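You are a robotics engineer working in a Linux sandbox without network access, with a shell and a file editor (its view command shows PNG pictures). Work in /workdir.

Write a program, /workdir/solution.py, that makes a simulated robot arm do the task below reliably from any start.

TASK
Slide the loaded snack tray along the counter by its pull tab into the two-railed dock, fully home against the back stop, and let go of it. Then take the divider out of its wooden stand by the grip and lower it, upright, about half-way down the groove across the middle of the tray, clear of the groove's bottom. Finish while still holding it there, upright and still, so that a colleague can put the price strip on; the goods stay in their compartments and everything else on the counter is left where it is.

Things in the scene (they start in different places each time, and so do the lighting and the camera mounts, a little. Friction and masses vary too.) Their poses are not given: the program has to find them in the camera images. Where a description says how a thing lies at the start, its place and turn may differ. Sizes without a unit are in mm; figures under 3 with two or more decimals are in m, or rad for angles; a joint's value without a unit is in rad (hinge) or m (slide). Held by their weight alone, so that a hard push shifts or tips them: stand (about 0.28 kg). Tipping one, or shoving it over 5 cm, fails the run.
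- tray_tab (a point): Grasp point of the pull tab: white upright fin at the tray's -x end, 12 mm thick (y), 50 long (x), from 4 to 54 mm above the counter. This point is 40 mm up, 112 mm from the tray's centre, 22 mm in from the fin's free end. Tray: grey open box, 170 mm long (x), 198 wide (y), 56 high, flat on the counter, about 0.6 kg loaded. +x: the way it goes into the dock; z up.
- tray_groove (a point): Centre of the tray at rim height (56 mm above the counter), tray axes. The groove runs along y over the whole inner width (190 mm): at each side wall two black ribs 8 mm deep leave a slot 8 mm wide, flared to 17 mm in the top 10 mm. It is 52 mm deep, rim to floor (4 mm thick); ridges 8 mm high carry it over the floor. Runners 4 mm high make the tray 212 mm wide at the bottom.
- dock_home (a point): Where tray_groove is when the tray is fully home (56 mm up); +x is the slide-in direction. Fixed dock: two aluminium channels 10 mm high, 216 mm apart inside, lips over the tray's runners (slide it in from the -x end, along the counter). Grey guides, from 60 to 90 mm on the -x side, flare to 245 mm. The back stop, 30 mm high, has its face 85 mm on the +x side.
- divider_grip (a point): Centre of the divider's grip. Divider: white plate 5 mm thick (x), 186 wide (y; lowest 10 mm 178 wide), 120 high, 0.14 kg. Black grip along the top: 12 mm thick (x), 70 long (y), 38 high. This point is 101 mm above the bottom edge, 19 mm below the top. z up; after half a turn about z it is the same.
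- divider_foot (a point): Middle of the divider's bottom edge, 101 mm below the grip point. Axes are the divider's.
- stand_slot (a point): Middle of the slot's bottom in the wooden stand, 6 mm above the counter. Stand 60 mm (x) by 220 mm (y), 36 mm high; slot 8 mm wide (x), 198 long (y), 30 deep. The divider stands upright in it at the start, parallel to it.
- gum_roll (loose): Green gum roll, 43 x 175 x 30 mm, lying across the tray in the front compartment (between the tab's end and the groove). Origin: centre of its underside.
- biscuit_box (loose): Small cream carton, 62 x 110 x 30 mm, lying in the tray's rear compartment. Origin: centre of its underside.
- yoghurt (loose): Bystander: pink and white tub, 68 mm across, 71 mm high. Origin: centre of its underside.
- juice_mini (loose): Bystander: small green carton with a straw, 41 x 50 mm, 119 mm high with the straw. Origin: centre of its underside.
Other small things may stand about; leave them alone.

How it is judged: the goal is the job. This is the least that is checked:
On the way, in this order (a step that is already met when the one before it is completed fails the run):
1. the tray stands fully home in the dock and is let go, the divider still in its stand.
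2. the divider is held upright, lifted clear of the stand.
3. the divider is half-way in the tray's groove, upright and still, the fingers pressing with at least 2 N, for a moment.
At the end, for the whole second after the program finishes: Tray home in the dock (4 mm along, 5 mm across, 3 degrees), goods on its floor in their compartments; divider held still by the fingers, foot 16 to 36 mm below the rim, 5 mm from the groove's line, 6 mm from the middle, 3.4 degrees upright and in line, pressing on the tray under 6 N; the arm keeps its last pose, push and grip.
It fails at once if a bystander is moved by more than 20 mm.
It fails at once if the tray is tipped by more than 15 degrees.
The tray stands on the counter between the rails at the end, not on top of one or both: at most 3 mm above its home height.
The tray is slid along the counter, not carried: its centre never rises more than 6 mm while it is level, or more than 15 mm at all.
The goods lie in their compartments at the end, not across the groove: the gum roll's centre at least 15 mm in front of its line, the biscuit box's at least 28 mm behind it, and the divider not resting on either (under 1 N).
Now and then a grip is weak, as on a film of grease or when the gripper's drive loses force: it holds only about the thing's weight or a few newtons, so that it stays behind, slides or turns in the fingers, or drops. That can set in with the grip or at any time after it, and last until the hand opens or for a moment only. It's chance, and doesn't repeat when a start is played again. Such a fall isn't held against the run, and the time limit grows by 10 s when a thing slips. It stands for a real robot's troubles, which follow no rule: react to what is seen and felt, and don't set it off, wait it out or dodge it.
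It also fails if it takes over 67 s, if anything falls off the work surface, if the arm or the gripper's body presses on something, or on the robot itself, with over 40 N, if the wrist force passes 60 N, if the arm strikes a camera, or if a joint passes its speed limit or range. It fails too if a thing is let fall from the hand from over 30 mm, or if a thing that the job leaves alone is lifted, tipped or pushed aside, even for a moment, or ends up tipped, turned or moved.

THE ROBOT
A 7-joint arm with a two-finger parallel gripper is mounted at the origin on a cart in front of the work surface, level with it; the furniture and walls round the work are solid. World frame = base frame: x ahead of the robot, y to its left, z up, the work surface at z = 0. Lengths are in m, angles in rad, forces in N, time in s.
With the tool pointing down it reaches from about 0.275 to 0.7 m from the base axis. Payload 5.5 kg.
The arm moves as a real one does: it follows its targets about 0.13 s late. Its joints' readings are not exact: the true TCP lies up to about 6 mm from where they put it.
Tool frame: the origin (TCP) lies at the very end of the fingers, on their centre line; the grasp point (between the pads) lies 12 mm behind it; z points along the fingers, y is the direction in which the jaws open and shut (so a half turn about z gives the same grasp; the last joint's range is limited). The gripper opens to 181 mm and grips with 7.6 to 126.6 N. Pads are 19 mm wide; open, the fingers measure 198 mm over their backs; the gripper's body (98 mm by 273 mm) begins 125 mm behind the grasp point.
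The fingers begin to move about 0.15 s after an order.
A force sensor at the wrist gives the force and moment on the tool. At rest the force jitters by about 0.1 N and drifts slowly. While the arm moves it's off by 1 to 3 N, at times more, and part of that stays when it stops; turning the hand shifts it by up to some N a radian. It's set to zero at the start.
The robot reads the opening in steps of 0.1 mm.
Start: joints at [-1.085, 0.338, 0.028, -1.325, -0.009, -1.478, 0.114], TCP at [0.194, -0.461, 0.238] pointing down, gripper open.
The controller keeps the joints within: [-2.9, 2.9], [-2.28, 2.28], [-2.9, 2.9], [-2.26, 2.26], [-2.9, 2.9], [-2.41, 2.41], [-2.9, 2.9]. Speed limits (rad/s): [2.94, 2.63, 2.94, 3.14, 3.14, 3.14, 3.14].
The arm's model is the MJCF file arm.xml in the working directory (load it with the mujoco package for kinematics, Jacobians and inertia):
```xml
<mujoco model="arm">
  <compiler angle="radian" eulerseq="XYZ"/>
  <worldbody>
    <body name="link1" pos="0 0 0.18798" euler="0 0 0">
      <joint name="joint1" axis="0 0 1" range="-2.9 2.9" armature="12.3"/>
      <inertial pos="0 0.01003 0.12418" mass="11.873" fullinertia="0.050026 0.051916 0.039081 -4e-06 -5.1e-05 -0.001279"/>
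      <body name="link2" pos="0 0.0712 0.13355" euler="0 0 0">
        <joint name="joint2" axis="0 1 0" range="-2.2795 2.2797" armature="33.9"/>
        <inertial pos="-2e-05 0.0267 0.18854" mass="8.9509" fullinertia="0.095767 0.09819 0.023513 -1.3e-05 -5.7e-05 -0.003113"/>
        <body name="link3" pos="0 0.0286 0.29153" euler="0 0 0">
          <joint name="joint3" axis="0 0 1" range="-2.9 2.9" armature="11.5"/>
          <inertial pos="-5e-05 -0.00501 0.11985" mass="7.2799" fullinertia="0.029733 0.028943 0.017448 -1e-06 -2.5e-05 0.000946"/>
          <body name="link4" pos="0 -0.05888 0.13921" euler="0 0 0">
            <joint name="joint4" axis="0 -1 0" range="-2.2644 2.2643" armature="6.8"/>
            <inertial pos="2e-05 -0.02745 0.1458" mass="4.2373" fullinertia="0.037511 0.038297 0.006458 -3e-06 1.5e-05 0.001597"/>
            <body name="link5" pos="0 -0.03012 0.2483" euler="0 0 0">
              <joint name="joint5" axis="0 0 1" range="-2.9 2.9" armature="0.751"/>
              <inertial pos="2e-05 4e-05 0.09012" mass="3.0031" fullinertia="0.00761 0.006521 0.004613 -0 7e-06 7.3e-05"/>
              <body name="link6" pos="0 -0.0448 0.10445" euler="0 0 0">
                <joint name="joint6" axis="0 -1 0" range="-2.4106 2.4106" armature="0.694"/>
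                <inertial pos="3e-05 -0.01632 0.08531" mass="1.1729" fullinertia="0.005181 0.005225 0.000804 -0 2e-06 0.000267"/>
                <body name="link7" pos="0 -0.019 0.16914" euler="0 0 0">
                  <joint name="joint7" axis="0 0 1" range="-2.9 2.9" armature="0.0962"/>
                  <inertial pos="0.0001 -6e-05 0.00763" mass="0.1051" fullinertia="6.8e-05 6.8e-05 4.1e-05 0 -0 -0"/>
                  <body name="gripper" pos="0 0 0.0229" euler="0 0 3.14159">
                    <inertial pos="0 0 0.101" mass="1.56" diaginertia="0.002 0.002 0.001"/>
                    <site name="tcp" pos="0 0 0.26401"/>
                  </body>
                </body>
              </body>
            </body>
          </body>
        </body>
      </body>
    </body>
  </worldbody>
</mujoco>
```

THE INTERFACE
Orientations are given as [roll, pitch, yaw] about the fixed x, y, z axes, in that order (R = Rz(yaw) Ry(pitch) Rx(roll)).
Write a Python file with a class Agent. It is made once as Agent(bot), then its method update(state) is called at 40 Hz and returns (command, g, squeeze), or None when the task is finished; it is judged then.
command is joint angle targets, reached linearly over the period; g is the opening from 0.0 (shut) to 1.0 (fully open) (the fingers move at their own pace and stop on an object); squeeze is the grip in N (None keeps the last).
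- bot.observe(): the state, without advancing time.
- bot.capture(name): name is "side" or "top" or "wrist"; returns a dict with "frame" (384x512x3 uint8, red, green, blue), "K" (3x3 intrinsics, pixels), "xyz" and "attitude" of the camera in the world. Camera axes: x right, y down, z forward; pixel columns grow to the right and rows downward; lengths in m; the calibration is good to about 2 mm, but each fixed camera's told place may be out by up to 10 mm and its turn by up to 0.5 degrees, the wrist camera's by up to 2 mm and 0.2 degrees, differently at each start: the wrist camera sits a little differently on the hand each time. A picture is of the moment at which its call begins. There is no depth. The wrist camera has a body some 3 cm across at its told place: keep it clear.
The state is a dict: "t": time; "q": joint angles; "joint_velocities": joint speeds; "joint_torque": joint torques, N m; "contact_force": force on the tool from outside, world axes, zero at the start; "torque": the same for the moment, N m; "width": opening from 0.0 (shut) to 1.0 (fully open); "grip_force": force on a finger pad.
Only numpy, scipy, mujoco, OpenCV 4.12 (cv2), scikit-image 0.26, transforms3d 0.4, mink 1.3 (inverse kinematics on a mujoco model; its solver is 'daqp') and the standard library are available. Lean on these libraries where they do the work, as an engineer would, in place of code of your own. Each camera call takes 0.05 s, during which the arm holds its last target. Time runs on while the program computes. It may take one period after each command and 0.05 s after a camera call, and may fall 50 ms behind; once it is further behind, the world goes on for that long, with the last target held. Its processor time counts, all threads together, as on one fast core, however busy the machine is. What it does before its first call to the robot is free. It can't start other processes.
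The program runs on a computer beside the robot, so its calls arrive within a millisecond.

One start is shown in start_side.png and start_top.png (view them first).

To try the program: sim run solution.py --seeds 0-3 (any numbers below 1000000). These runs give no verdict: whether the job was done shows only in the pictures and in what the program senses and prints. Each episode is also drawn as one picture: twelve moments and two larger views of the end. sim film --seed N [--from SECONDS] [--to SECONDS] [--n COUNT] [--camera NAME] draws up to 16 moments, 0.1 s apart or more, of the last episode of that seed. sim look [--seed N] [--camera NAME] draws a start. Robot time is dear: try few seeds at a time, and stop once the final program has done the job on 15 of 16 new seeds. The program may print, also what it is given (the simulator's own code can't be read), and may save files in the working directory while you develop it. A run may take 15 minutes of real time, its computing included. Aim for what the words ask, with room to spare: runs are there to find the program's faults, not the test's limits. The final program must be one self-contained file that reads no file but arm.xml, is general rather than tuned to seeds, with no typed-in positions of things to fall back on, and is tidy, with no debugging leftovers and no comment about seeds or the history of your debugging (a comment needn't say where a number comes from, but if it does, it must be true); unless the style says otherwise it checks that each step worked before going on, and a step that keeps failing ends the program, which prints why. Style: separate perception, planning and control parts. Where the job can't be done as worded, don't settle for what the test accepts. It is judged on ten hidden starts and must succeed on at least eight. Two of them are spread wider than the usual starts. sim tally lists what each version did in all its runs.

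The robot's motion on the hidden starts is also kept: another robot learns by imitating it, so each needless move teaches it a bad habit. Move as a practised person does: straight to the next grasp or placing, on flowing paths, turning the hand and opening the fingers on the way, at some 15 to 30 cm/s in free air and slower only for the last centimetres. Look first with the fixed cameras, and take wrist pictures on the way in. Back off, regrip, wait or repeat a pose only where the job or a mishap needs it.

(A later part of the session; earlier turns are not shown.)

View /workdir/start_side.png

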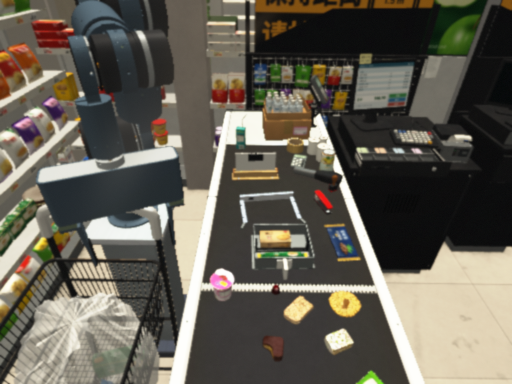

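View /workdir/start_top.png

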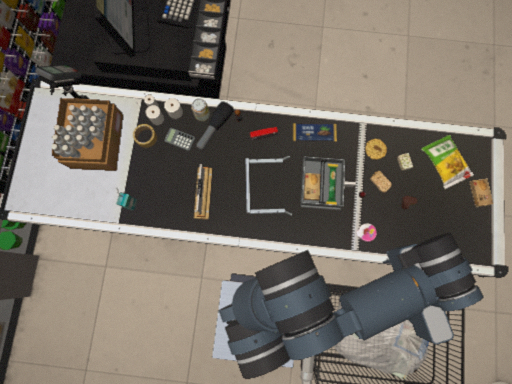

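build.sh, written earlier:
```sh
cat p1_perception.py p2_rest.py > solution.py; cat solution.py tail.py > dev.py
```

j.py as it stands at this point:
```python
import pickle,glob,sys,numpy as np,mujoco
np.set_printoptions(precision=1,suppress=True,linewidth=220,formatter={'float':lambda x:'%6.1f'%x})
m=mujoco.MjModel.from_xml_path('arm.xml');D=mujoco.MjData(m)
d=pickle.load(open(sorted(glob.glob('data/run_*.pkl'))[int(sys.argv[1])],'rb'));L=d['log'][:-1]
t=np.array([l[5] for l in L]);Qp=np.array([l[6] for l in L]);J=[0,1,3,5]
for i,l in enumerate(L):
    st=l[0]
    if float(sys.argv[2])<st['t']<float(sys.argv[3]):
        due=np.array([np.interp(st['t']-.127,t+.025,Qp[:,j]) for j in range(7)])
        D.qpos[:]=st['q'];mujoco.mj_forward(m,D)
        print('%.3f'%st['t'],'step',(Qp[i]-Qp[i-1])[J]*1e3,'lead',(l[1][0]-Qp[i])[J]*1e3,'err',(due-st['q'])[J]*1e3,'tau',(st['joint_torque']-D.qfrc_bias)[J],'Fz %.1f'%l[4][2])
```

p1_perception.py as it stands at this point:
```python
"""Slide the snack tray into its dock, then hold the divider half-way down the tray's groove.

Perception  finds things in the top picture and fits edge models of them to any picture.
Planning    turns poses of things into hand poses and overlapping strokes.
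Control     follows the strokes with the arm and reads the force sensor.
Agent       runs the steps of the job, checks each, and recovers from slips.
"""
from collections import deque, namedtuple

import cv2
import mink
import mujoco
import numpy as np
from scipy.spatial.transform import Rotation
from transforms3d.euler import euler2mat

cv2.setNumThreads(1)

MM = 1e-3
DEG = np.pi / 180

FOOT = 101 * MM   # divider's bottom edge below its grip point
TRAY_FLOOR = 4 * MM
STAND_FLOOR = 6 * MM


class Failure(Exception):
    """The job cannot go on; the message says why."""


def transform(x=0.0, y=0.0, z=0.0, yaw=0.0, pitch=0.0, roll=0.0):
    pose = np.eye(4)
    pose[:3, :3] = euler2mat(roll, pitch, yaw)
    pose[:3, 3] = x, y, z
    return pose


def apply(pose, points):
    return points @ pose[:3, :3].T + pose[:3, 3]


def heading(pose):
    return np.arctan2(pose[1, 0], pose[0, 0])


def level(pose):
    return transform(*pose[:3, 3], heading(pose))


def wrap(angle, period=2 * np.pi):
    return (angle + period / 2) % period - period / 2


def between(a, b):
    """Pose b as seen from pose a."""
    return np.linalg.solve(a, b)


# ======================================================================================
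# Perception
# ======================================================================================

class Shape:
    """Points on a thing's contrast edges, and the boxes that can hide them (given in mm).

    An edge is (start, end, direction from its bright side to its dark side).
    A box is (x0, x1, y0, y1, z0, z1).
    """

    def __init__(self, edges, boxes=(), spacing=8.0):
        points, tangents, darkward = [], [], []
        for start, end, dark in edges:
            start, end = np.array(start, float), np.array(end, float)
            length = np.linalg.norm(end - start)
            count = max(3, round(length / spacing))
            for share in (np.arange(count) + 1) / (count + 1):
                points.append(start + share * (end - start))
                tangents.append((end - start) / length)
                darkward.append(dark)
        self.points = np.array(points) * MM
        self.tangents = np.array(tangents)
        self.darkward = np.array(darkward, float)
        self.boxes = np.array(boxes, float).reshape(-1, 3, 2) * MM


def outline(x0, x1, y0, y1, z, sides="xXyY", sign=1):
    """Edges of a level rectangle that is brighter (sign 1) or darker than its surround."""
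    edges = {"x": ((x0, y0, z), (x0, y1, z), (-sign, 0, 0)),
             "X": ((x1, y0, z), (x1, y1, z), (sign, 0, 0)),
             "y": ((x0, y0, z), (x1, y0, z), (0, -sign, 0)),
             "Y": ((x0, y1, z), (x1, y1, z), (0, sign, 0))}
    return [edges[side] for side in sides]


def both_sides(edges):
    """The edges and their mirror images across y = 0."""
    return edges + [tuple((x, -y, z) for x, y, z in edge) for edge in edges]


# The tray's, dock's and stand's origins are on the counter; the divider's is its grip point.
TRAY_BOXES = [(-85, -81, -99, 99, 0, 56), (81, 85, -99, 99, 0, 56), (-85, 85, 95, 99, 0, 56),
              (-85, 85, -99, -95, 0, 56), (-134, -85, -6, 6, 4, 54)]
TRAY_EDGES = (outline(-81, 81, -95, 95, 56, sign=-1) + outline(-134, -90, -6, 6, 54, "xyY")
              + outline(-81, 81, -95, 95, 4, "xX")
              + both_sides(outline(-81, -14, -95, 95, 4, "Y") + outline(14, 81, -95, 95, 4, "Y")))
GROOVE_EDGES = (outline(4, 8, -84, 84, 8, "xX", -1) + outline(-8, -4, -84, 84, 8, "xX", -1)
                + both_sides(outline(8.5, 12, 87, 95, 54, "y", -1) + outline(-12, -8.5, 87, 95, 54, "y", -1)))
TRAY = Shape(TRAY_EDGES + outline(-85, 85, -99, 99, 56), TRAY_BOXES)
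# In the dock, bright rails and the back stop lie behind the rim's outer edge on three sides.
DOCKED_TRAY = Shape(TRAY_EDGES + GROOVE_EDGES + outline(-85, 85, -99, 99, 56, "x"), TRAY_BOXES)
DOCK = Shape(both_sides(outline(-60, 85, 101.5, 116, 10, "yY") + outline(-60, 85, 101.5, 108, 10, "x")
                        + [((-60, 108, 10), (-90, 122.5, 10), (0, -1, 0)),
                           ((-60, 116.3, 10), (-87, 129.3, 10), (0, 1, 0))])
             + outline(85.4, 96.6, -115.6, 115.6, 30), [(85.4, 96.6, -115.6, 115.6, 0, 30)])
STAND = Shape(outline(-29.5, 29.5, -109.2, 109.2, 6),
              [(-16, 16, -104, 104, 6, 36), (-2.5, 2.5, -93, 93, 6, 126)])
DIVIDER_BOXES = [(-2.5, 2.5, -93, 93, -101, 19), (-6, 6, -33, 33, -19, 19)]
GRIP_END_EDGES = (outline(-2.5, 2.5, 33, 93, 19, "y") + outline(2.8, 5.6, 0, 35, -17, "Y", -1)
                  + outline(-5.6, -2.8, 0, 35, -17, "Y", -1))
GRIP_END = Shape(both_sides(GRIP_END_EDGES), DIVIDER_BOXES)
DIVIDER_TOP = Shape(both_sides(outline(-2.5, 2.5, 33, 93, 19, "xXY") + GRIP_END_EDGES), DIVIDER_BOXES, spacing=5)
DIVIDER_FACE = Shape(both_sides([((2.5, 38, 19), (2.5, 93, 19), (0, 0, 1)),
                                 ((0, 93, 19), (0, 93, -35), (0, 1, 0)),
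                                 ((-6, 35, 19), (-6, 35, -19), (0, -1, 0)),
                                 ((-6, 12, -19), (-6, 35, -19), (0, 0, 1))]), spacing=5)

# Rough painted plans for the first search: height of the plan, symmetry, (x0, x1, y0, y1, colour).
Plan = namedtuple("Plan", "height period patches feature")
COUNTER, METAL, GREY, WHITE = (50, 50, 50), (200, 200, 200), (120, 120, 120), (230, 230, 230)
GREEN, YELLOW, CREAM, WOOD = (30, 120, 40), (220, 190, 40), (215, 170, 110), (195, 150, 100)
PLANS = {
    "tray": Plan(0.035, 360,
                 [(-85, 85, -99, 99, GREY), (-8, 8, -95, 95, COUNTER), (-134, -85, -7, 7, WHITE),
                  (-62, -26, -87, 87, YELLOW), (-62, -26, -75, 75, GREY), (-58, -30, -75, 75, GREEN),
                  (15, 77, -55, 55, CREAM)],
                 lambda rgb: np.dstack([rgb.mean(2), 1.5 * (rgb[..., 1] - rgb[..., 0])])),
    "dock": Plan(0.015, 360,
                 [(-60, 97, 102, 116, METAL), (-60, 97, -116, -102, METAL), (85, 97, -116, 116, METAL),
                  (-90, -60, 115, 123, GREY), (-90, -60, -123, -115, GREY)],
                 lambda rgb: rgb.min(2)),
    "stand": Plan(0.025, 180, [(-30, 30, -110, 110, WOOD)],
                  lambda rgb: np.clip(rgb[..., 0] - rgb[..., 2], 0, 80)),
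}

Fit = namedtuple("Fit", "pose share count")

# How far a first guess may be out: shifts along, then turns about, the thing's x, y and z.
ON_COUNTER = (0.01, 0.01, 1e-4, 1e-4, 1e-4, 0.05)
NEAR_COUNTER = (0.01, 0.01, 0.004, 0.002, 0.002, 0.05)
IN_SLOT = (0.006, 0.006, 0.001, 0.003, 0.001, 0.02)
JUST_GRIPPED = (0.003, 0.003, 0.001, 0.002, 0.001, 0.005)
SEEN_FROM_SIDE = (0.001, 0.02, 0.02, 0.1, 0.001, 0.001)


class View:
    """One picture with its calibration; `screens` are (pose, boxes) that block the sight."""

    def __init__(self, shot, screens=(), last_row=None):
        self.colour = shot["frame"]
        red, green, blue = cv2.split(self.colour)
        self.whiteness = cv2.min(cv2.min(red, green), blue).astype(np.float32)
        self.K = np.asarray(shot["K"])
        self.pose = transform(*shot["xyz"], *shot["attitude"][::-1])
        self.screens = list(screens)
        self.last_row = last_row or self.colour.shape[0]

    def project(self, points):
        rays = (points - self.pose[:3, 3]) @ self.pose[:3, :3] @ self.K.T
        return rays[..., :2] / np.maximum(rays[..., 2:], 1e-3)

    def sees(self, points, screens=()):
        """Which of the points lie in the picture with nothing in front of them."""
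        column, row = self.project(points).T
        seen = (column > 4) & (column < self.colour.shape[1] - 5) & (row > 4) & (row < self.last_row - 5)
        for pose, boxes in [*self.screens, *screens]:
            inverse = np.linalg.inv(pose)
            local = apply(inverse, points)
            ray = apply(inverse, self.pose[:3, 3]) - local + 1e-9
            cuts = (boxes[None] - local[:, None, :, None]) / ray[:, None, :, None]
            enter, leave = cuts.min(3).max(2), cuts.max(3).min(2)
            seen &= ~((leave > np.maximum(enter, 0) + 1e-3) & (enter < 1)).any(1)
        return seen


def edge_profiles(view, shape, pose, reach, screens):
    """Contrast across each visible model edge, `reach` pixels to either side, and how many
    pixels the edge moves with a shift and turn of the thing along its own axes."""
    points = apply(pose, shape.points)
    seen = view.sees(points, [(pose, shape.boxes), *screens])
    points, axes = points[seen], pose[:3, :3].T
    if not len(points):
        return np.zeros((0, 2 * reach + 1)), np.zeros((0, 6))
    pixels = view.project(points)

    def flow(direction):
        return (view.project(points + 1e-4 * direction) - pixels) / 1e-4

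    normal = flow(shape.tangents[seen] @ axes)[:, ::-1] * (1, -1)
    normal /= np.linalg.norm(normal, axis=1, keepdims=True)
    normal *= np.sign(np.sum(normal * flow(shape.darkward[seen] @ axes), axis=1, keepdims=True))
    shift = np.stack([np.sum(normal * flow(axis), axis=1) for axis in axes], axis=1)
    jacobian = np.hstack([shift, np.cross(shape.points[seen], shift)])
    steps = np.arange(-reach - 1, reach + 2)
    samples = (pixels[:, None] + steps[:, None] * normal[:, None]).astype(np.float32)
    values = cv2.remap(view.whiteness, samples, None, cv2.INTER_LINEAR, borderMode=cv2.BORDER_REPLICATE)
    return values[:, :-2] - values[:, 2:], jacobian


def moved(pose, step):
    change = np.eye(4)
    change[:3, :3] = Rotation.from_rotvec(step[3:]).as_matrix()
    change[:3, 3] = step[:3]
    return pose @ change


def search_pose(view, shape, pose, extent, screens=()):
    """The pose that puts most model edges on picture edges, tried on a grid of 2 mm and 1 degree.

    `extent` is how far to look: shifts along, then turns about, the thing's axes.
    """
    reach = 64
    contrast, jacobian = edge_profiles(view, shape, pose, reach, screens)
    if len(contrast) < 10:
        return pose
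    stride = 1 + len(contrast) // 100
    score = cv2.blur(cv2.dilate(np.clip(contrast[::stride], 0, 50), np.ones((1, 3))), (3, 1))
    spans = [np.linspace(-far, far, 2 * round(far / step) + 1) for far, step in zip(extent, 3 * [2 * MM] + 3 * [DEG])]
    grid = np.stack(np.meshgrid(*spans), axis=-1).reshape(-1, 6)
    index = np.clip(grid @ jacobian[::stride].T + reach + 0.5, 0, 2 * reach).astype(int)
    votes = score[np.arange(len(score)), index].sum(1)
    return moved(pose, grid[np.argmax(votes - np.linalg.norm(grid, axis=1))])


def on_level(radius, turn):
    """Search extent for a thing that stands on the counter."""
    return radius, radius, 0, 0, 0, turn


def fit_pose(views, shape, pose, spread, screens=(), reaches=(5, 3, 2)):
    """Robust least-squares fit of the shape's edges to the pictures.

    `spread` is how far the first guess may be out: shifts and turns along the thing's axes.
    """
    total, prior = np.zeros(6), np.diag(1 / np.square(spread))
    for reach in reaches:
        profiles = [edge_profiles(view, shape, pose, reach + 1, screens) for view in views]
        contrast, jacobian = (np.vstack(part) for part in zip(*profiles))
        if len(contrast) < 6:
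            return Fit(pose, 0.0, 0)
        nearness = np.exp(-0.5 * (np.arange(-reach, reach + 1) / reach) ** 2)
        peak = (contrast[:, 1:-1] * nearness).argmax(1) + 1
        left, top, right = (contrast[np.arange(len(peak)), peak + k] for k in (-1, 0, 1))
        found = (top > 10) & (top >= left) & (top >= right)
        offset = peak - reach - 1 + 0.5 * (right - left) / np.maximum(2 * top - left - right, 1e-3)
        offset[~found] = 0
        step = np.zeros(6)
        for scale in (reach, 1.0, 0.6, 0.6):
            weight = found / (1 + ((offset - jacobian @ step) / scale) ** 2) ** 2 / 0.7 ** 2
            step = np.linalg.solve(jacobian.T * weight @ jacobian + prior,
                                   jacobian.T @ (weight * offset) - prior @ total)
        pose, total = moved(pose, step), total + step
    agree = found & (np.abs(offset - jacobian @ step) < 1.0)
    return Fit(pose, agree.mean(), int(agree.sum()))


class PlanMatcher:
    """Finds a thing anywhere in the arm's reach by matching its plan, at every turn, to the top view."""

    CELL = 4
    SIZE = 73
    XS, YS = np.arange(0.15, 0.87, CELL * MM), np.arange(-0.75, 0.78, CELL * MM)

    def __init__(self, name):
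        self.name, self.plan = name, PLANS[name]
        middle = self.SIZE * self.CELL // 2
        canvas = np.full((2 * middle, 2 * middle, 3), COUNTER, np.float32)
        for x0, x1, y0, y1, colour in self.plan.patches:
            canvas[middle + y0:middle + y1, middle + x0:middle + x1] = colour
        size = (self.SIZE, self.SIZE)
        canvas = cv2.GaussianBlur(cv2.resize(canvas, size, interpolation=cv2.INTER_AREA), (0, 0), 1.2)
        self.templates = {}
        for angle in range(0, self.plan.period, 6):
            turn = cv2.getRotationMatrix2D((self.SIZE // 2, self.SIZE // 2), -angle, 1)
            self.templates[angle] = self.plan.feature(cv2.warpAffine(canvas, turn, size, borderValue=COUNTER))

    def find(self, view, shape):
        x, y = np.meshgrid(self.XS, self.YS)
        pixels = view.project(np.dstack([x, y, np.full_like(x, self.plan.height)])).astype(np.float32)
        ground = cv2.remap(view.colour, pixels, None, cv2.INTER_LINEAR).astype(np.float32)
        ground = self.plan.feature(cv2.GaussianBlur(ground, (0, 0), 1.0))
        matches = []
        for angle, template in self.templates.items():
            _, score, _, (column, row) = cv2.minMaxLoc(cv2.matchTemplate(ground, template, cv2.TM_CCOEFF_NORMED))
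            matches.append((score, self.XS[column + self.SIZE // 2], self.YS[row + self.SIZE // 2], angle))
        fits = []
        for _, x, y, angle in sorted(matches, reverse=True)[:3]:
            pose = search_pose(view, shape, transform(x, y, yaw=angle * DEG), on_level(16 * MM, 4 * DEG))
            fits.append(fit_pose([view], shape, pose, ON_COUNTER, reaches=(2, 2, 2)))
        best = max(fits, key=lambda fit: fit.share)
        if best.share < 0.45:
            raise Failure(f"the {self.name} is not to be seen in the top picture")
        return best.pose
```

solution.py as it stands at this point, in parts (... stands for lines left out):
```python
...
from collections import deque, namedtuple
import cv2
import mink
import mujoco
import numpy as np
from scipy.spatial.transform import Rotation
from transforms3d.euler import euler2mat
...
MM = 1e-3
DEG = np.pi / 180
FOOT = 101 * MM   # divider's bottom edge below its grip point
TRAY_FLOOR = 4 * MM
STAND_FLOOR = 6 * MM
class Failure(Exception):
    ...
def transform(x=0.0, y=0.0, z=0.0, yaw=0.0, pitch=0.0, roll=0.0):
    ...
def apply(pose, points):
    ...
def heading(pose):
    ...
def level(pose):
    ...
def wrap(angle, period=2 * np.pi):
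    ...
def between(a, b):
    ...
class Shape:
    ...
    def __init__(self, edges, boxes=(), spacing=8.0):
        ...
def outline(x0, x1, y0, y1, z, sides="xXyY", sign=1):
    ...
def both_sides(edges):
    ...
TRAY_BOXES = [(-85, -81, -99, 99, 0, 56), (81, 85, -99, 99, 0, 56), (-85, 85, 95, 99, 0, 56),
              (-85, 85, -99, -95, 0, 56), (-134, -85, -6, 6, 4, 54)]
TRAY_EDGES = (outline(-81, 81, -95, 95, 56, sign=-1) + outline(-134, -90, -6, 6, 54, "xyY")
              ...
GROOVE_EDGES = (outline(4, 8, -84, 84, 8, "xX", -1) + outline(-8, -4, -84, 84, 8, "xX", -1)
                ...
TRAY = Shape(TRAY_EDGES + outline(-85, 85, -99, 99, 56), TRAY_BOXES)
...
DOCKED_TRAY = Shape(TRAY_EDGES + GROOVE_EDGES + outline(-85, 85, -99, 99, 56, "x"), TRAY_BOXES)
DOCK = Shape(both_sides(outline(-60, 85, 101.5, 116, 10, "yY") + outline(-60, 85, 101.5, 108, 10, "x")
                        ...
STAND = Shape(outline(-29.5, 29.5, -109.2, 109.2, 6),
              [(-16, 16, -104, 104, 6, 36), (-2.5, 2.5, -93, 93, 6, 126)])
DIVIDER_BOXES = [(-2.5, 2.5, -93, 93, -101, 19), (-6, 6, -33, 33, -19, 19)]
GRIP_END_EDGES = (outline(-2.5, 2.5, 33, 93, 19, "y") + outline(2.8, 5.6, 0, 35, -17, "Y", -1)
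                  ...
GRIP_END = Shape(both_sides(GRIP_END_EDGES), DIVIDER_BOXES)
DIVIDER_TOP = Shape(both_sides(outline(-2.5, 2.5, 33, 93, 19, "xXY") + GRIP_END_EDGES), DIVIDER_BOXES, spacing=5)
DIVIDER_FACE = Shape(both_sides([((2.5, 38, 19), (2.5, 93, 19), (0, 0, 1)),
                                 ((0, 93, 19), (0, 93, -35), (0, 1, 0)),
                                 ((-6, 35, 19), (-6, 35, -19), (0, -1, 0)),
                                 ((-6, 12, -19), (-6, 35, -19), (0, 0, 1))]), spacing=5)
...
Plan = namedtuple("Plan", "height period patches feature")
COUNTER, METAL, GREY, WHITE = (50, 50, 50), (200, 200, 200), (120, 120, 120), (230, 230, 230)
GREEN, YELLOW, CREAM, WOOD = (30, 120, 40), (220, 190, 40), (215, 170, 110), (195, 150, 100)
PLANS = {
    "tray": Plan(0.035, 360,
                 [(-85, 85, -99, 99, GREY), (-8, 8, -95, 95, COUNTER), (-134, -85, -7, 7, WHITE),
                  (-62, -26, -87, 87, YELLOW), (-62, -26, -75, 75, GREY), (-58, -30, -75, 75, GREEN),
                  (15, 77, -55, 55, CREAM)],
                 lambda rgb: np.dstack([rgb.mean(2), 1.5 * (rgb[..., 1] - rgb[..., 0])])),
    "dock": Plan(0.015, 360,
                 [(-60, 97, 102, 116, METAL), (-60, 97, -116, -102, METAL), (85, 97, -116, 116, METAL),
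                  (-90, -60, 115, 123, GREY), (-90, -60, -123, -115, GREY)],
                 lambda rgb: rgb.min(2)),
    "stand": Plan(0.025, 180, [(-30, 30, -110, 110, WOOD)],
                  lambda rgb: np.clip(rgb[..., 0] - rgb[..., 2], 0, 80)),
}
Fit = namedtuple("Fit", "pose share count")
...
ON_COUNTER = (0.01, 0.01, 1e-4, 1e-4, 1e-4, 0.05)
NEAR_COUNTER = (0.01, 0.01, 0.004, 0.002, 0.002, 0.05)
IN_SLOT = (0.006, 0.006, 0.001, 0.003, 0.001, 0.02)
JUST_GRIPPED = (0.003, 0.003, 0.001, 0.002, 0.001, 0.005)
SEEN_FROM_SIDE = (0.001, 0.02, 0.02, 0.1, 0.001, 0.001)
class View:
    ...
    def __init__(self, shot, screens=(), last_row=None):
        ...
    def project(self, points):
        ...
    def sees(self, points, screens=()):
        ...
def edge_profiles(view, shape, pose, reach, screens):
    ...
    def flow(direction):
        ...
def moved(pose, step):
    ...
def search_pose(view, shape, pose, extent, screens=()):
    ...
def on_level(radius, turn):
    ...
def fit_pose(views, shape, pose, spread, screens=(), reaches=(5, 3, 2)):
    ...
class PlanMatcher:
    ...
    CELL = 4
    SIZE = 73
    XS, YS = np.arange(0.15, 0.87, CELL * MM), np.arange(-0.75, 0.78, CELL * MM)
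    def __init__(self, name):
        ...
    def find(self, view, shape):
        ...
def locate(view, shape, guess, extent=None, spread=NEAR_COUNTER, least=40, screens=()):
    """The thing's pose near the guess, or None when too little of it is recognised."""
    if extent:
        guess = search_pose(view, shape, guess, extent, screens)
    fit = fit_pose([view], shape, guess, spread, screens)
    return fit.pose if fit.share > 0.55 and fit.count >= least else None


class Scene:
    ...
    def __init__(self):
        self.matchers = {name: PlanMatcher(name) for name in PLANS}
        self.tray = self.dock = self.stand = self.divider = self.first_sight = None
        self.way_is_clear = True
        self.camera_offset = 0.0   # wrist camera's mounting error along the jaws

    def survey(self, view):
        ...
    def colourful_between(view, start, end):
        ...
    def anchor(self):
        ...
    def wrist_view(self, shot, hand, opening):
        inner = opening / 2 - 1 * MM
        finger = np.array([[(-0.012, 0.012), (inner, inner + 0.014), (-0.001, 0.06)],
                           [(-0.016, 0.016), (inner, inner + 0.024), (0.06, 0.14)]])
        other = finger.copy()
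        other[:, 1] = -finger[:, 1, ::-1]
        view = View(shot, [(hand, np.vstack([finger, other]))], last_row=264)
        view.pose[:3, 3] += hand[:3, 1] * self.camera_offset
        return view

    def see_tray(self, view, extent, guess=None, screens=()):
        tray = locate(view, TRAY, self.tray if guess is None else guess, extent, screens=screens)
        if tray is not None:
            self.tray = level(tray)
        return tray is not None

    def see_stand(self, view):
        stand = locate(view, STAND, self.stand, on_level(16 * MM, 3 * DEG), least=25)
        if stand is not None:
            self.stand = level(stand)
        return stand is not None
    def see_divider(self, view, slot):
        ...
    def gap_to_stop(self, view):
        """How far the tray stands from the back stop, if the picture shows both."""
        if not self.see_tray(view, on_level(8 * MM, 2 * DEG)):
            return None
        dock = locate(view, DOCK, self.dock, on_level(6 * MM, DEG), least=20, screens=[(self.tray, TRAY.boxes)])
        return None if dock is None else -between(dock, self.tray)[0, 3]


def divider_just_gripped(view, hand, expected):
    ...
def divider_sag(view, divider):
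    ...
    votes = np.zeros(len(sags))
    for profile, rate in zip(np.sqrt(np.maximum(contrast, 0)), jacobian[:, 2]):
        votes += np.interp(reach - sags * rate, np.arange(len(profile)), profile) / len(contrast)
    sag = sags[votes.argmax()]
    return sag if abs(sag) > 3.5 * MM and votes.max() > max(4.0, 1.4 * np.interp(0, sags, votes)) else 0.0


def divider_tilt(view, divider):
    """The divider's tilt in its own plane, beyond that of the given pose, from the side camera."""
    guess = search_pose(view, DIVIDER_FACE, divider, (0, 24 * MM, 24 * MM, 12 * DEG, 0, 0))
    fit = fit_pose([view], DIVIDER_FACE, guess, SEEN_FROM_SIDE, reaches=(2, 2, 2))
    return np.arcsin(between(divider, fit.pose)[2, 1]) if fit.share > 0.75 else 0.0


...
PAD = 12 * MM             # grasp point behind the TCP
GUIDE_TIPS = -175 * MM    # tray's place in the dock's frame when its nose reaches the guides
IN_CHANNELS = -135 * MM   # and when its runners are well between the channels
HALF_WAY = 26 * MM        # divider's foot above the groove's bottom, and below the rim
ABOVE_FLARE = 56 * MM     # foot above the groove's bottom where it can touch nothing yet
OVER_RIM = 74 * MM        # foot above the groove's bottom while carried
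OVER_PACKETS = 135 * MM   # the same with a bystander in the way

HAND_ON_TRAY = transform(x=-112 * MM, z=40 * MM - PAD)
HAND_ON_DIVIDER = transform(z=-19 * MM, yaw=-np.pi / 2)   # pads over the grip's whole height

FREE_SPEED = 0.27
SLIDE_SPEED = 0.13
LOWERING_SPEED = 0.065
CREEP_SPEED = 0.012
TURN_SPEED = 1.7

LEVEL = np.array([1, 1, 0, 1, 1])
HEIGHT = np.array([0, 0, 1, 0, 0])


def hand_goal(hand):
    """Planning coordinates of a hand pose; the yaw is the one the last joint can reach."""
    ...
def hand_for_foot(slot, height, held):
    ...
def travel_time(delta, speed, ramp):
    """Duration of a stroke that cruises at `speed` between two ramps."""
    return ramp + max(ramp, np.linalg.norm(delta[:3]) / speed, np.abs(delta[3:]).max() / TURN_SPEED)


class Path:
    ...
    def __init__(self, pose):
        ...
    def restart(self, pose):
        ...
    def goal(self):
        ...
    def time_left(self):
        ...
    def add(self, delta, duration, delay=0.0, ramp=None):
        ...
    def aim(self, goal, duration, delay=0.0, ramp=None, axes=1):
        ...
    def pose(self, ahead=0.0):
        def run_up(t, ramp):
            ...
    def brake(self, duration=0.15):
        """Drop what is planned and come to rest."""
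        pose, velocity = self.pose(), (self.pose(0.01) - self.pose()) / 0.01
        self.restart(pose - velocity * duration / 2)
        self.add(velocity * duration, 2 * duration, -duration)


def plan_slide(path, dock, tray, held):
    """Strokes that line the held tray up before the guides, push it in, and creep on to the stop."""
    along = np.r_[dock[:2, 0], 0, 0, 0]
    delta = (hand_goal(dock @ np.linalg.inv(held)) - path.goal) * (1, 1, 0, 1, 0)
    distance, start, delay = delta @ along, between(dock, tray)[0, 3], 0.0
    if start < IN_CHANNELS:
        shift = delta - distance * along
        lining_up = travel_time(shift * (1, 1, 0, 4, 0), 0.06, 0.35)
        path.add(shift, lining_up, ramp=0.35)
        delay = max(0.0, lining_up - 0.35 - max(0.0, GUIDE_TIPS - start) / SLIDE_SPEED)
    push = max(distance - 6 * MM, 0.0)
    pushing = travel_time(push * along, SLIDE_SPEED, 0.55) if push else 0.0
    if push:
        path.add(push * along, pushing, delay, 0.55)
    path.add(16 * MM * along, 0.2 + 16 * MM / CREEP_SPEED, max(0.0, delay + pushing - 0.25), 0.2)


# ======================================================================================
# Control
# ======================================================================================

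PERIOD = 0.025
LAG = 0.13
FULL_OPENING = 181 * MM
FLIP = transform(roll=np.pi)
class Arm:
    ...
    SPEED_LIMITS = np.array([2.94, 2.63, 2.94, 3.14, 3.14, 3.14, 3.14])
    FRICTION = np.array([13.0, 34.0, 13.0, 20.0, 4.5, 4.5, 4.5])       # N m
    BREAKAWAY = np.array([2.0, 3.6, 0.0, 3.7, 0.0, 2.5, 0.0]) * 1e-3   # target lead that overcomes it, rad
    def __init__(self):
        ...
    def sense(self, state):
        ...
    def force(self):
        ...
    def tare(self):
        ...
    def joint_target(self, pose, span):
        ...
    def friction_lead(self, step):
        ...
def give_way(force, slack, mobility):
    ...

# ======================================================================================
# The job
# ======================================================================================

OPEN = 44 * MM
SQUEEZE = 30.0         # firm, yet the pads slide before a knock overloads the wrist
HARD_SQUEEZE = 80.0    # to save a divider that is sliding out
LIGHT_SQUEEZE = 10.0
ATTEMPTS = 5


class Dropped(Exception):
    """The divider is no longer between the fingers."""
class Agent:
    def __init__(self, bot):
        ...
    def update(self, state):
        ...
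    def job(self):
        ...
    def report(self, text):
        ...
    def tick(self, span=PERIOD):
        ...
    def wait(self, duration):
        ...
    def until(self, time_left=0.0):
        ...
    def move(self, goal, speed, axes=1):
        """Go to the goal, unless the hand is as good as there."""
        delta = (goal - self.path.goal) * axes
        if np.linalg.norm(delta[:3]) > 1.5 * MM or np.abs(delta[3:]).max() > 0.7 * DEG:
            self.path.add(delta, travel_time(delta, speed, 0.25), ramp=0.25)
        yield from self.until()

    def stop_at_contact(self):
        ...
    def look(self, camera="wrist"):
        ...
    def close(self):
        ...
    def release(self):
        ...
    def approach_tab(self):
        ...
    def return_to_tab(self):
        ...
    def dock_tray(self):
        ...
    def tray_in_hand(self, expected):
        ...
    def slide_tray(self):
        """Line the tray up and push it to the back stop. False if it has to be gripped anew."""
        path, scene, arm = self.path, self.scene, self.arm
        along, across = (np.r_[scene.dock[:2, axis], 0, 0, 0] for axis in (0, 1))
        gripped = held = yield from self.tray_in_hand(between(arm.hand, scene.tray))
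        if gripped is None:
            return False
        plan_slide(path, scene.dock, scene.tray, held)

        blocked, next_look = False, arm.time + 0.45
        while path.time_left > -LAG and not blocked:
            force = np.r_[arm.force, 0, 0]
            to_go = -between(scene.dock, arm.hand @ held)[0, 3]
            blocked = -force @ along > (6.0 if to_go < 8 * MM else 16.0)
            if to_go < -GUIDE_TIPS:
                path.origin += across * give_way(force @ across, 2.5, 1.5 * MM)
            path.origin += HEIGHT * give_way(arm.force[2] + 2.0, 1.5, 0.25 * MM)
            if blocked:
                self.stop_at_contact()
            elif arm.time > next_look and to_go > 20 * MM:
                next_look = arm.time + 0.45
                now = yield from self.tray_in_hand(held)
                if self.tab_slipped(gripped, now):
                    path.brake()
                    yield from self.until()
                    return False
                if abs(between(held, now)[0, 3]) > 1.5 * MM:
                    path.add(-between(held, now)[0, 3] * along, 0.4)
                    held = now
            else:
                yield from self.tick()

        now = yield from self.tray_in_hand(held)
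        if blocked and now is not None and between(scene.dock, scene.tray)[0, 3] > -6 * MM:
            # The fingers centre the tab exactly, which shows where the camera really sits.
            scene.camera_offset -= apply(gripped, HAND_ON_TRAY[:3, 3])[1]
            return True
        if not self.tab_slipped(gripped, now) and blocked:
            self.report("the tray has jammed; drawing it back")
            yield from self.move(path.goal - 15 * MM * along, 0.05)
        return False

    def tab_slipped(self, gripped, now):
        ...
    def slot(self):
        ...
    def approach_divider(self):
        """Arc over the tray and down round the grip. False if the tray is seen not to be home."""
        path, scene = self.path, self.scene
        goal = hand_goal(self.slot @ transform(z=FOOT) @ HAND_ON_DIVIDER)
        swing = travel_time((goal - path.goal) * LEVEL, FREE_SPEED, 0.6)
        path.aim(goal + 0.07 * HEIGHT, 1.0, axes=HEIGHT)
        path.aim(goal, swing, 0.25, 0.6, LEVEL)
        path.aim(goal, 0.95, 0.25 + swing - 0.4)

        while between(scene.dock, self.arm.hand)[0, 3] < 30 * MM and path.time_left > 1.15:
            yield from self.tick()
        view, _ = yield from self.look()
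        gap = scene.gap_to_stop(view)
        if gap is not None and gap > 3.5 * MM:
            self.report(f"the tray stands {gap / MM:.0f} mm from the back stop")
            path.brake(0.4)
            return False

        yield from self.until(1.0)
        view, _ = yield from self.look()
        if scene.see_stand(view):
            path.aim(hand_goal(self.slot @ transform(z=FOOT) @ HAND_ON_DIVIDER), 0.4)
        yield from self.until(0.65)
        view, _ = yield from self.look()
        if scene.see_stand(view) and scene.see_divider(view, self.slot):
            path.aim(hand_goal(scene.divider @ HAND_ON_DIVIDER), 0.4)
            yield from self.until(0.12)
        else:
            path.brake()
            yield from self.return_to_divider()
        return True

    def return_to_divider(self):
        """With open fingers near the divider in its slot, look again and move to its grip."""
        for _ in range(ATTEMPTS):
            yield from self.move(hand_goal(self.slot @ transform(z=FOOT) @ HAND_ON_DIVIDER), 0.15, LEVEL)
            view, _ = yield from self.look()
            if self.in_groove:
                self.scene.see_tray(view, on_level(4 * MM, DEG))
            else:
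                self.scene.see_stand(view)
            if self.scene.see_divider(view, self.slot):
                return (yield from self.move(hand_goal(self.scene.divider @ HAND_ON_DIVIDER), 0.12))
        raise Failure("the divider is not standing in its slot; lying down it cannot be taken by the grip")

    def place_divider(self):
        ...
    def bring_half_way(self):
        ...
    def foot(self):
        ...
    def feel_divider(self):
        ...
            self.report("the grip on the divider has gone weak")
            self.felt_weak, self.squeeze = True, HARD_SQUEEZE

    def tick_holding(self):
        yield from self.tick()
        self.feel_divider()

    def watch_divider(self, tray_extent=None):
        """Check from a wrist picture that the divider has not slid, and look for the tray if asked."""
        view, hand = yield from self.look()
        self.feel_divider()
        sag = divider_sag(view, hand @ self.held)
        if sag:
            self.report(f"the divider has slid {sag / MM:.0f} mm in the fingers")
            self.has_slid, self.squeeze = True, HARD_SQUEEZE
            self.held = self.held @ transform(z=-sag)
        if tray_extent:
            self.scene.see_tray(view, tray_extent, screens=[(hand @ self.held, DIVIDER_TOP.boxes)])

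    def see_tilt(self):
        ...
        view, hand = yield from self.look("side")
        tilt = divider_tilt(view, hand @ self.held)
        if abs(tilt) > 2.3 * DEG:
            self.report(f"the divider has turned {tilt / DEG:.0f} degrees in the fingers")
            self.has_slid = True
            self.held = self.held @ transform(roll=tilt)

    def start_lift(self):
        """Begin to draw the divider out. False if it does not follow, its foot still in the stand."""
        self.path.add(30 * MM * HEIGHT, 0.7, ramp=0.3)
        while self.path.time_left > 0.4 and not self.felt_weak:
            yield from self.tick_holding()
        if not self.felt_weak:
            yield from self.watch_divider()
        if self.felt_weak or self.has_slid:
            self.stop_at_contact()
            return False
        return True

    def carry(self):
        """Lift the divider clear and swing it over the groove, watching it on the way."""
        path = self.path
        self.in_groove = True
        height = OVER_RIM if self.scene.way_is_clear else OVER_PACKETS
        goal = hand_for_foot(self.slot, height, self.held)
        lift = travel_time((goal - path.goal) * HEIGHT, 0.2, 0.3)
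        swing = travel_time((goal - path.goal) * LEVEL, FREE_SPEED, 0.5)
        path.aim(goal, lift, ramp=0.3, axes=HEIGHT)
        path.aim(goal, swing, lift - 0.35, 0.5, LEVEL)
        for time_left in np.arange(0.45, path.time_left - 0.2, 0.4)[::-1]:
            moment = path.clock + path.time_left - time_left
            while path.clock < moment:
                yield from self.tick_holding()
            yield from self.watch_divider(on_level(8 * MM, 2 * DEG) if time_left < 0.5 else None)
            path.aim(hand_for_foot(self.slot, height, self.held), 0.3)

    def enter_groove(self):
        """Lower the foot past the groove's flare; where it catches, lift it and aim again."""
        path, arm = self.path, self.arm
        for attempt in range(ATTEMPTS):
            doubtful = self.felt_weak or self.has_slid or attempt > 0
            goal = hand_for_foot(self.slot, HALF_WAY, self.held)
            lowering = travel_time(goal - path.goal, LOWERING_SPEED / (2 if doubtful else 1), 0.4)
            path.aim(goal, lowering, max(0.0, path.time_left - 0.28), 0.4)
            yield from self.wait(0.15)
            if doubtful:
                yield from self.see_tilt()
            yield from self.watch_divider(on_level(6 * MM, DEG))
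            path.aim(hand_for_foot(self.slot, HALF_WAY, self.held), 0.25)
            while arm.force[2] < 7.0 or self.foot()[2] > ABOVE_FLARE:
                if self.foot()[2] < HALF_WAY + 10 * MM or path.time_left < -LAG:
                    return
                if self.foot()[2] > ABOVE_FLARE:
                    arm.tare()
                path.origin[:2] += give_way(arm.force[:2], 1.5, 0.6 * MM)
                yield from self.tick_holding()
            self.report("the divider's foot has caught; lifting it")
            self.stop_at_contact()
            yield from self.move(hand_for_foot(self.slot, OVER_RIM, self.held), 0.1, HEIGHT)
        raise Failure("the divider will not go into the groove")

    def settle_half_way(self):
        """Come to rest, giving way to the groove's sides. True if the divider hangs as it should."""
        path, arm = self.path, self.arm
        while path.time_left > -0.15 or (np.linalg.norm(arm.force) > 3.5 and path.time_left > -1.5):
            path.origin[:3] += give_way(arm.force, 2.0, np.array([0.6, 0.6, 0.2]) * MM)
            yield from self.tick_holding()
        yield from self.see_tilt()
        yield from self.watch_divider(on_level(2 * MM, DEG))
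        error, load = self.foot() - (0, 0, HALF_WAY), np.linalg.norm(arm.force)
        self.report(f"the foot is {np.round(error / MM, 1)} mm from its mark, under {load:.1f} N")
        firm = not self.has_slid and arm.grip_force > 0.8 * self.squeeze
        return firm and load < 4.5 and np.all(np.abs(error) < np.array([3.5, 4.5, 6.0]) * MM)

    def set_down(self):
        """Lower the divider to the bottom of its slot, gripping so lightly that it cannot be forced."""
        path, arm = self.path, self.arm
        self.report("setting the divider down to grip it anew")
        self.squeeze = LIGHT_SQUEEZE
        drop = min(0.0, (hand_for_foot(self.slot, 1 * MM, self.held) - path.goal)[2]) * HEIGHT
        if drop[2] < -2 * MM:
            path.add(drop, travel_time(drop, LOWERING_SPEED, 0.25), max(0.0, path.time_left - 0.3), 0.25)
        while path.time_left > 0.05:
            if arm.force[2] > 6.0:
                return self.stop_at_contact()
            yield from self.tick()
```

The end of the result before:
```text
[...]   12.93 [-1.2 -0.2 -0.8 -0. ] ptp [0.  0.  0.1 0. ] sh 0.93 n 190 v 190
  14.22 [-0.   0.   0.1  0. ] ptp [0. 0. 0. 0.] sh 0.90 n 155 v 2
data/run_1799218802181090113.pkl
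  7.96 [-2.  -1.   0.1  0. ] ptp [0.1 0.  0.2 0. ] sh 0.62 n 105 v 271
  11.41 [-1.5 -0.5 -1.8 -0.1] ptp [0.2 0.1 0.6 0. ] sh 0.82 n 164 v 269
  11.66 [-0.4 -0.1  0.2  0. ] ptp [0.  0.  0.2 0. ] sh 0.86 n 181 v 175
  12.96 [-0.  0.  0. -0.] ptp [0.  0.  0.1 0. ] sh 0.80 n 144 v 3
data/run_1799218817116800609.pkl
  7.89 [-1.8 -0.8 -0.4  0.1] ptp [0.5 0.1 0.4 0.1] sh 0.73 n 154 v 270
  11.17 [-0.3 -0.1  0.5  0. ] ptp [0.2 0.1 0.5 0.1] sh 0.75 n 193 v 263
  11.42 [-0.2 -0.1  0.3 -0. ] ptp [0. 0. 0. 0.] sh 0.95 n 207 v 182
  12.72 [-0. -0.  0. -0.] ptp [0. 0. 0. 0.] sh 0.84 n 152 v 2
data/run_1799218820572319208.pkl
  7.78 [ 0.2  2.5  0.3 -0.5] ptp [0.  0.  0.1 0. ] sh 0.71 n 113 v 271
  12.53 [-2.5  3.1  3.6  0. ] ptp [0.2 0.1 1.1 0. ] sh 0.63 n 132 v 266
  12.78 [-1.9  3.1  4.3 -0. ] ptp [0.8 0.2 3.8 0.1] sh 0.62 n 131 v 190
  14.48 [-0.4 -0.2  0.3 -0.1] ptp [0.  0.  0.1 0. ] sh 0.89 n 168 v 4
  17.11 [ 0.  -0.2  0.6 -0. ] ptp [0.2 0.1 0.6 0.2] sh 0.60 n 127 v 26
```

```bash
cd /workdir; cat > t8.py <<'E'
import pickle,glob,sys
from solution import *
np.set_printoptions(precision=1,suppress=True,linewidth=200)
arm=Arm();sc=Scene()
ENDS=Shape(both_sides(GRIP_END_EDGES+outline(-2.5,2.5,33,93,19,"Y")),DIVIDER_BOXES)
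for f in sorted(glob.glob('data/run_*.pkl'))[int(sys.argv[1]):]:
    d=pickle.load(open(f,'rb'));S=d['scene'];sc.camera_offset=0
    sc.survey(View(d['pics'][0]));t0,d0=sc.tray,sc.dock
    W=[c for c in d['pics'] if c['name']=='wrist']
    def V(c): arm.sense(c['state']);return sc.wrist_view(c,arm.hand,arm.opening)
    t1=locate(V(W[1]),TRAY,t0,on_level(.026,3*DEG))
    late=[c for c in W if c['state']['t']>7]
    if not late: continue
    c=[c for c in W if c['state']['t']<7][-1];th=locate(V(c),TRAY,S['tray'],on_level(.01,2*DEG))
    v=V(late[0]);tr=locate(v,DOCKED_TRAY,th,on_level(.008,2*DEG));dk=locate(v,DOCK,S['dock'],on_level(.006,DEG),least=20,screens=[(th,TRAY.boxes)])
    fmt=lambda r:'%s %5.2f'%(r[:2,3]*1e3,heading(r)/DEG)
    shift=d0.copy();shift[:3,3]+=t1[:3,3]-t0[:3,3]
    o='anchor yaw %5.2f'%(heading(between(t0,t1))/DEG)+' home '+fmt(between(S['dock'],th))
    if dk is not None: o+=' | dock err '+fmt(between(S['dock'],dk))+' noyaw '+fmt(between(shift,dk))+(' | gap '+fmt(between(dk,tr)) if tr is not None else '')
    sc.camera_offset=S['camera_offset'];held=None;cnt=[];L=d['log'];T=np.array([l[0]['t'] for l in L]);Wd=np.array([l[0]['width']*181 for l in L]);tp=0
    for c in late:
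        v=V(c)
        if (Wd[(T>tp)&(T<arm.time)]>20).any(): held=None
        tp=arm.time
        if .008<arm.opening<.015:
            if held is None: held=divider_just_gripped(v,arm.hand,transform(z=.019,yaw=np.pi/2))
            cnt.append(fit_pose([v],ENDS,arm.hand@held,[1e-5]*6,reaches=(2,)).count)
    print(o,cnt)
E
python t8.py 1
```

```text
anchor yaw -0.06 home [ 1.4 -0.8] -0.35 | dock err [ 0.2 -0.5] -0.43 noyaw [ 0.8 -0.8] -0.44 | gap [-0.1 -0.6]  0.04 [9, 10, 10, 9, 10, 9]
anchor yaw -0.50 home [ 0.5 -0.2] -0.32 | dock err [-0.1 -2.3] -0.44 noyaw [-0.1 -3.9] -0.88 | gap [-1.4  1.9]  0.14 [9, 10, 11, 11, 6, 7, 9, 9, 11, 10, 10, 10, 10, 8, 10, 10, 11, 11]
anchor yaw -0.07 home [ 1.8 -0.5] -0.30 | dock err [ 0.8 -0.6] -0.39 noyaw [ 0.8 -0.8] -0.45 | gap [-0.8 -0.6]  0.24 [10, 10, 9, 9, 9, 6, 9, 11]
anchor yaw -0.84 home [-0.6  0.2]  0.29 | dock err [-1.2  0.9]  0.15 noyaw [-1.1 -2.8] -0.75 | gap [ 0.8 -0.3]  0.06 [8, 7, 11, 10, 11, 10]
anchor yaw  0.30 home [ 1.9 -0.1] -0.36 | dock err [ 1.4 -2.2] -0.47 noyaw [ 1.5 -1.2] -0.19 | gap [-1.4  1.9]  0.11 [10, 11, 10, 10, 10, 11, 10, 9]
anchor yaw -0.49 home [ 0.6 -0.6] -0.24 | dock err [-0.1 -2.3] -0.43 noyaw [-0.1 -3.8] -0.87 | gap [-1.2  1.5]  0.15 [10, 9, 7, 8, 7, 3, 9, 10, 8]
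anchor yaw -0.21 home [-0.7 -0.7] -0.48 | dock err [-0.3  0.3] -0.70 noyaw [-0.2 -0.4] -0.88 | gap [-0.7 -0.2] -0.07 [8, 8, 8, 7, 7, 8, 8, 8]
anchor yaw -0.15 home [-1.4 -0.6] -0.34 | dock err [-0.9 -1.5] -0.60 noyaw [-1.  -1.4] -0.61 | gap [-0.8  1. ]  0.03 [8, 8, 8, 8, 8, 8, 7, 5, 7]
anchor yaw -0.52 home [0.9 0. ] -0.03 | dock err [ 0.4 -1.8] -0.15 noyaw [ 0.5 -3.8] -0.67 | gap [-1.4  1.1]  0.05 [10, 10, 9, 9, 7, 6, 8]
anchor yaw -0.00 home [ 0.5 -0.2] -0.14 | dock err [ 0.9 -0.3] -0.23 noyaw [ 0.9 -0.7] -0.28 | gap [-0.5  0.3]  0.18 [8, 8, 8, 8, 8, 5, 8]
anchor yaw -0.28 home [ 1.4 -0.8] -0.41 | dock err [ 4.8 -1.3] -1.20 noyaw [ 4.8 -2.3] -1.46 | gap [-2.9  1.5]  0.33 [10, 10, 10, 9, 10, 11, 10, 7, 4, 7, 5, 7, 4]
```

```bash
cd /workdir; python - <<'E'
s=open('p1_perception.py').read()
s=s.replace('''DIVIDER_TOP = Shape(''','''DIVIDER_ENDS = Shape(both_sides(outline(-2.5, 2.5, 33, 93, 19, "Y") + GRIP_END_EDGES), DIVIDER_BOXES)
DIVIDER_TOP = Shape(''')
open('p1_perception.py','w').write(s)

s=open('p2_rest.py').read()
def rep(a,b):
    global s
    assert s.count(a)==1,(s.count(a),a)
    s=s.replace(a,b)
rep("fit.share > 0.55 and","fit.share > 0.5 and")
rep('''    def see_tray(self, view, extent, guess=None, screens=()):
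        tray = locate(view, TRAY, self.tray if guess is None else guess, extent, screens=screens)
        if tray is not None:
            self.tray = level(tray)
        return tray is not None
''','''    def see_tray(self, view, extent, guess=None):
        tray = locate(view, TRAY, self.tray if guess is None else guess, extent)
        if tray is not None:
            self.tray = level(tray)
        return tray is not None

    def see_docked_tray(self, view, divider=None):
        screens = [] if divider is None else [(divider, DIVIDER_TOP.boxes)]
        tray = locate(view, DOCKED_TRAY, self.tray, on_level(8 * MM, DEG), screens=screens)
        if tray is not None:
            self.tray = level(tray)
        return tray is not None
''')
rep("if not self.see_tray(view, on_level(8 * MM, 2 * DEG)):","if not self.see_docked_tray(view):")
rep('''def divider_tilt(view''','''def divider_in_place(view, divider):
    """Whether the wrist picture shows the ends of plate and grip where the given pose has them."""
    return fit_pose([view], DIVIDER_ENDS, divider, np.full(6, 1e-5), reaches=(2,)).count > 5


def divider_tilt(view''')
rep("SLIDE_SPEED = 0.13\n","ENTRY_SPEED = 0.09\nSLIDE_SPEED = 0.15\n")
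rep("TURN_SPEED = 1.7\n","YAW_SPEED = 1.7\nPITCH_SPEED = 0.15\n")
rep("speed, np.abs(delta[3:]).max() / TURN_SPEED)","speed, abs(delta[3]) / YAW_SPEED, abs(delta[4]) / PITCH_SPEED)")
rep("    return ramp + max(ramp, np.linalg.norm(delta[:3]) / speed, abs","    return ramp + max(ramp, np.linalg.norm(delta[:3]) / speed,\n                      abs")
a=s.index('def plan_slide');b=s.index('# ======================================================================================\n# Control')
s=s[:a]+'''def plan_slide(path, dock, tray, held):
    """Strokes that line the held tray up, ease it between the channels, push it in and creep to the stop."""
    along = np.r_[dock[:2, 0], 0, 0, 0]
    delta = (hand_goal(dock @ np.linalg.inv(held)) - path.goal) * (1, 1, 0, 1, 0)
    distance, start, delay, ramp = delta @ along, between(dock, tray)[0, 3], 0.0, 0.4
    entry = max(0.0, IN_CHANNELS - start)
    if entry:
        shift = delta - distance * along
        lining_up = ramp + max(ramp, np.linalg.norm(shift[:2]) / 0.06, abs(shift[3]) / 0.4)
        path.add(shift, lining_up, ramp=ramp)
        delay = max(0.0, lining_up - ramp - max(0.0, GUIDE_TIPS - start) / ENTRY_SPEED)
    for length, speed in ((entry, ENTRY_SPEED), (distance - entry - 7 * MM, SLIDE_SPEED)):
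        if length > 0:
            duration = travel_time(length * along, speed, ramp)
            path.add(length * along, duration, delay, ramp)
            delay += duration - ramp
    path.add(18 * MM * along, 0.2 + 18 * MM / CREEP_SPEED, delay + (0.2 if delay else 0.0), 0.2)


'''+s[b:]
rep("HARD_SQUEEZE = 80.0 ","HARD_SQUEEZE = 60.0 ")
rep('''            self.path.add(delta, travel_time(delta, speed, 0.25), ramp=0.25)
        yield from self.until()
''','''            self.path.add(delta, travel_time(delta, speed, 0.3), ramp=0.3)
        yield from self.until(-0.05)
''')
rep("(6.0 if to_go < 8 * MM else 16.0)","(6.0 if to_go < 8 * MM else 15.0)")
rep("gap > 3.5 * MM","gap > 4.5 * MM")
rep("self.scene.see_tray(view, on_level(4 * MM, DEG))\n            else","self.scene.see_docked_tray(view, self.slot @ transform(z=FOOT))\n            else")
a=s.index('    def watch_divider');b=s.index('    def start_lift')
s=s[:a]+'''    def watch_divider(self, over_tray=False):
        """Check from a wrist picture that the divider has not slid. Over the tray, also find the
        groove, and ask the side camera for the divider's tilt if its ends look displaced."""
        view, hand = yield from self.look()
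        self.feel_divider()
        sag = divider_sag(view, hand @ self.held)
        if sag:
            self.report(f"the divider has slid {sag / MM:.0f} mm in the fingers")
            self.has_slid, self.squeeze = True, HARD_SQUEEZE
            self.held = self.held @ transform(z=-sag)
        if over_tray:
            self.scene.see_docked_tray(view, hand @ self.held)
            if not divider_in_place(view, hand @ self.held):
                view, hand = yield from self.look("side")
                tilt = divider_tilt(view, hand @ self.held)
                if abs(tilt) > 2.3 * DEG:
                    self.report(f"the divider has turned {tilt / DEG:.0f} degrees in the fingers")
                    self.has_slid = True
                    self.held = self.held @ transform(roll=tilt)

'''+s[b:]
rep('''            yield from self.watch_divider(on_level(8 * MM, 2 * DEG) if time_left < 0.5 else None)
            path.aim(hand_for_foot(self.slot, height, self.held), 0.3)
''','''            yield from self.watch_divider()
            path.aim(hand_for_foot(self.slot, height, self.held), 0.3)
        if height > OVER_RIM:
            path.aim(hand_for_foot(self.slot, OVER_RIM, self.held), 0.7)
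''')
a=s.index('    def enter_groove');b=s.index('    def settle_half_way')
s=s[:a]+'''    def enter_groove(self):
        """Lower the foot into the groove; where it is badly aimed or catches, line it up above the rim."""
        path = self.path
        for attempt in range(ATTEMPTS):
            speed = LOWERING_SPEED / (2 if attempt or self.felt_weak or self.has_slid else 1)
            goal, arrival = hand_for_foot(self.slot, HALF_WAY, self.held), max(0.0, path.time_left)
            path.aim(goal, travel_time(goal - path.goal, speed, 0.45), max(0.0, arrival - 0.22), 0.45)
            for _ in range(round((arrival - 0.08) / PERIOD)):
                yield from self.tick_holding()
            yield from self.watch_divider(over_tray=True)
            correction = hand_for_foot(self.slot, HALF_WAY, self.held) - path.goal
            if np.linalg.norm(correction[:2]) < 6 * MM and abs(correction[4]) < DEG:
                path.add(correction, 0.3)
                if (yield from self.pass_flare()):
                    return
                self.report("the divider's foot has caught")
            self.stop_at_contact()
            yield from self.move(hand_for_foot(self.slot, OVER_RIM, self.held), 0.1, HEIGHT)
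            yield from self.move(hand_for_foot(self.slot, OVER_RIM, self.held), 0.1)
        raise Failure("the divider will not go into the groove")

    def pass_flare(self):
        """Follow the way down, yielding sideways. False if the foot meets resistance."""
        path, arm = self.path, self.arm
        while self.foot()[2] > HALF_WAY + 6 * MM and path.time_left > -LAG:
            if self.foot()[2] > ABOVE_FLARE:
                arm.tare()
            elif arm.force[2] > 7.0:
                return False
            path.origin[:2] += give_way(arm.force[:2], 1.5, 0.6 * MM)
            yield from self.tick_holding()
        return True

'''+s[b:]
rep('''        yield from self.see_tilt()
        yield from self.watch_divider(on_level(2 * MM, DEG))
''','''        yield from self.watch_divider(over_tray=True)
''')
rep('''        """Lower the divider to the bottom of its slot, gripping so lightly that it cannot be forced."""''','''        """Lower the divider until it stands in its slot, gripping so lightly that it cannot be forced."""''')
rep('''        drop = min(0.0, (hand_for_foot(self.slot, 1 * MM, self.held) - path.goal)[2]) * HEIGHT
''','''        drop = (hand_goal(self.slot @ transform(z=FOOT + 1 * MM) @ HAND_ON_DIVIDER) - path.goal) * HEIGHT
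''')
open('p2_rest.py','w').write(s)
E
sh build.sh; sim run dev.py --seeds 11-16
```

```text
seed 11: ran (15.77 s, 0.33 s of it while the program computed)
  peaks (forces smoothed over 0.04 s; joint_speed as a share of its limit): {'wrist_N': 20.92, 'joint_speed': 0.44}
  printed:
      6.7 s: the tray is home and let go
     14.5 s: the foot is [-0.9 -0.7 -0.6] mm from its mark, under 1.7 N
     14.5 s: holding the divider half-way down the groove
    data/run_1799219060129326956.pkl
seed 12: ran (18.81 s, 0.33 s of it while the program computed)
  peaks (forces smoothed over 0.04 s; joint_speed as a share of its limit): {'wrist_N': 16.77, 'joint_speed': 0.51}
  printed:
      6.5 s: the tray is home and let go
     10.2 s: the grip on the divider has gone weak
     10.2 s: setting the divider down to grip it anew
     11.7 s: the grip on the divider has gone weak
     11.7 s: setting the divider down to grip it anew
     17.5 s: the foot is [ 0.8 -0.2 -0.2] mm from its mark, under 1.0 N
     17.5 s: holding the divider half-way down the groove
    data/run_1799219060232117259.pkl
seed 13: ran (14.12 s, 0.33 s of it while the program computed)
  peaks (forces smoothed over 0.04 s; joint_speed as a share of its limit): {'wrist_N': 14.19, 'joint_speed': 0.59}
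  printed:
      6.5 s: the tray is home and let go
     12.8 s: the foot is [-0.4 -0.3 -0.1] mm from its mark, under 0.6 N
     12.8 s: holding the divider half-way down the groove
    data/run_1799219060058347350.pkl
seed 14: ran (16.82 s, 0.34 s of it while the program computed)
  peaks (forces smoothed over 0.04 s; joint_speed as a share of its limit): {'wrist_N': 23.82, 'joint_speed': 0.65}
  printed:
      7.5 s: the tray is home and let go
     10.7 s: the grip on the divider has gone weak
     10.7 s: setting the divider down to grip it anew
     15.5 s: the foot is [ 0.4 -0.1 -0.2] mm from its mark, under 1.2 N
     15.5 s: holding the divider half-way down the groove
    data/run_1799219060266442040.pkl
seed 15: ran (18.21 s, 0.33 s of it while the program computed)
  peaks (forces smoothed over 0.04 s; joint_speed as a share of its limit): {'wrist_N': 24.03, 'joint_speed': 0.46}
  printed:
      4.7 s: the tray has jammed; drawing it back
      9.8 s: the tray is home and let go
     16.9 s: the foot is [-1.4 -0.7 -0.7] mm from its mark, under 1.0 N
     16.9 s: holding the divider half-way down the groove
    data/run_1799219075961266307.pkl
seed 16: ran (14.86 s, 0.33 s of it while the program computed)
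  peaks (forces smoothed over 0.04 s; joint_speed as a share of its limit): {'wrist_N': 21.81, 'joint_speed': 0.56}
  printed:
      6.5 s: the tray is home and let go
     13.6 s: the foot is [ 0.6 -0.5  0.1] mm from its mark, under 1.0 N
     13.6 s: holding the divider half-way down the groove
    data/run_1799219079003952081.pkl
seed 11 drawn, picture: /workdir/pics/film_33_11.png
seed 12 drawn, picture: /workdir/pics/film_33_12.png
seed 13 drawn, picture: /workdir/pics/film_33_13.png
seed 14 drawn, picture: /workdir/pics/film_33_14.png
seed 15 drawn, picture: /workdir/pics/film_33_15.png
seed 16 drawn, picture: /workdir/pics/film_33_16.png
6 run
```

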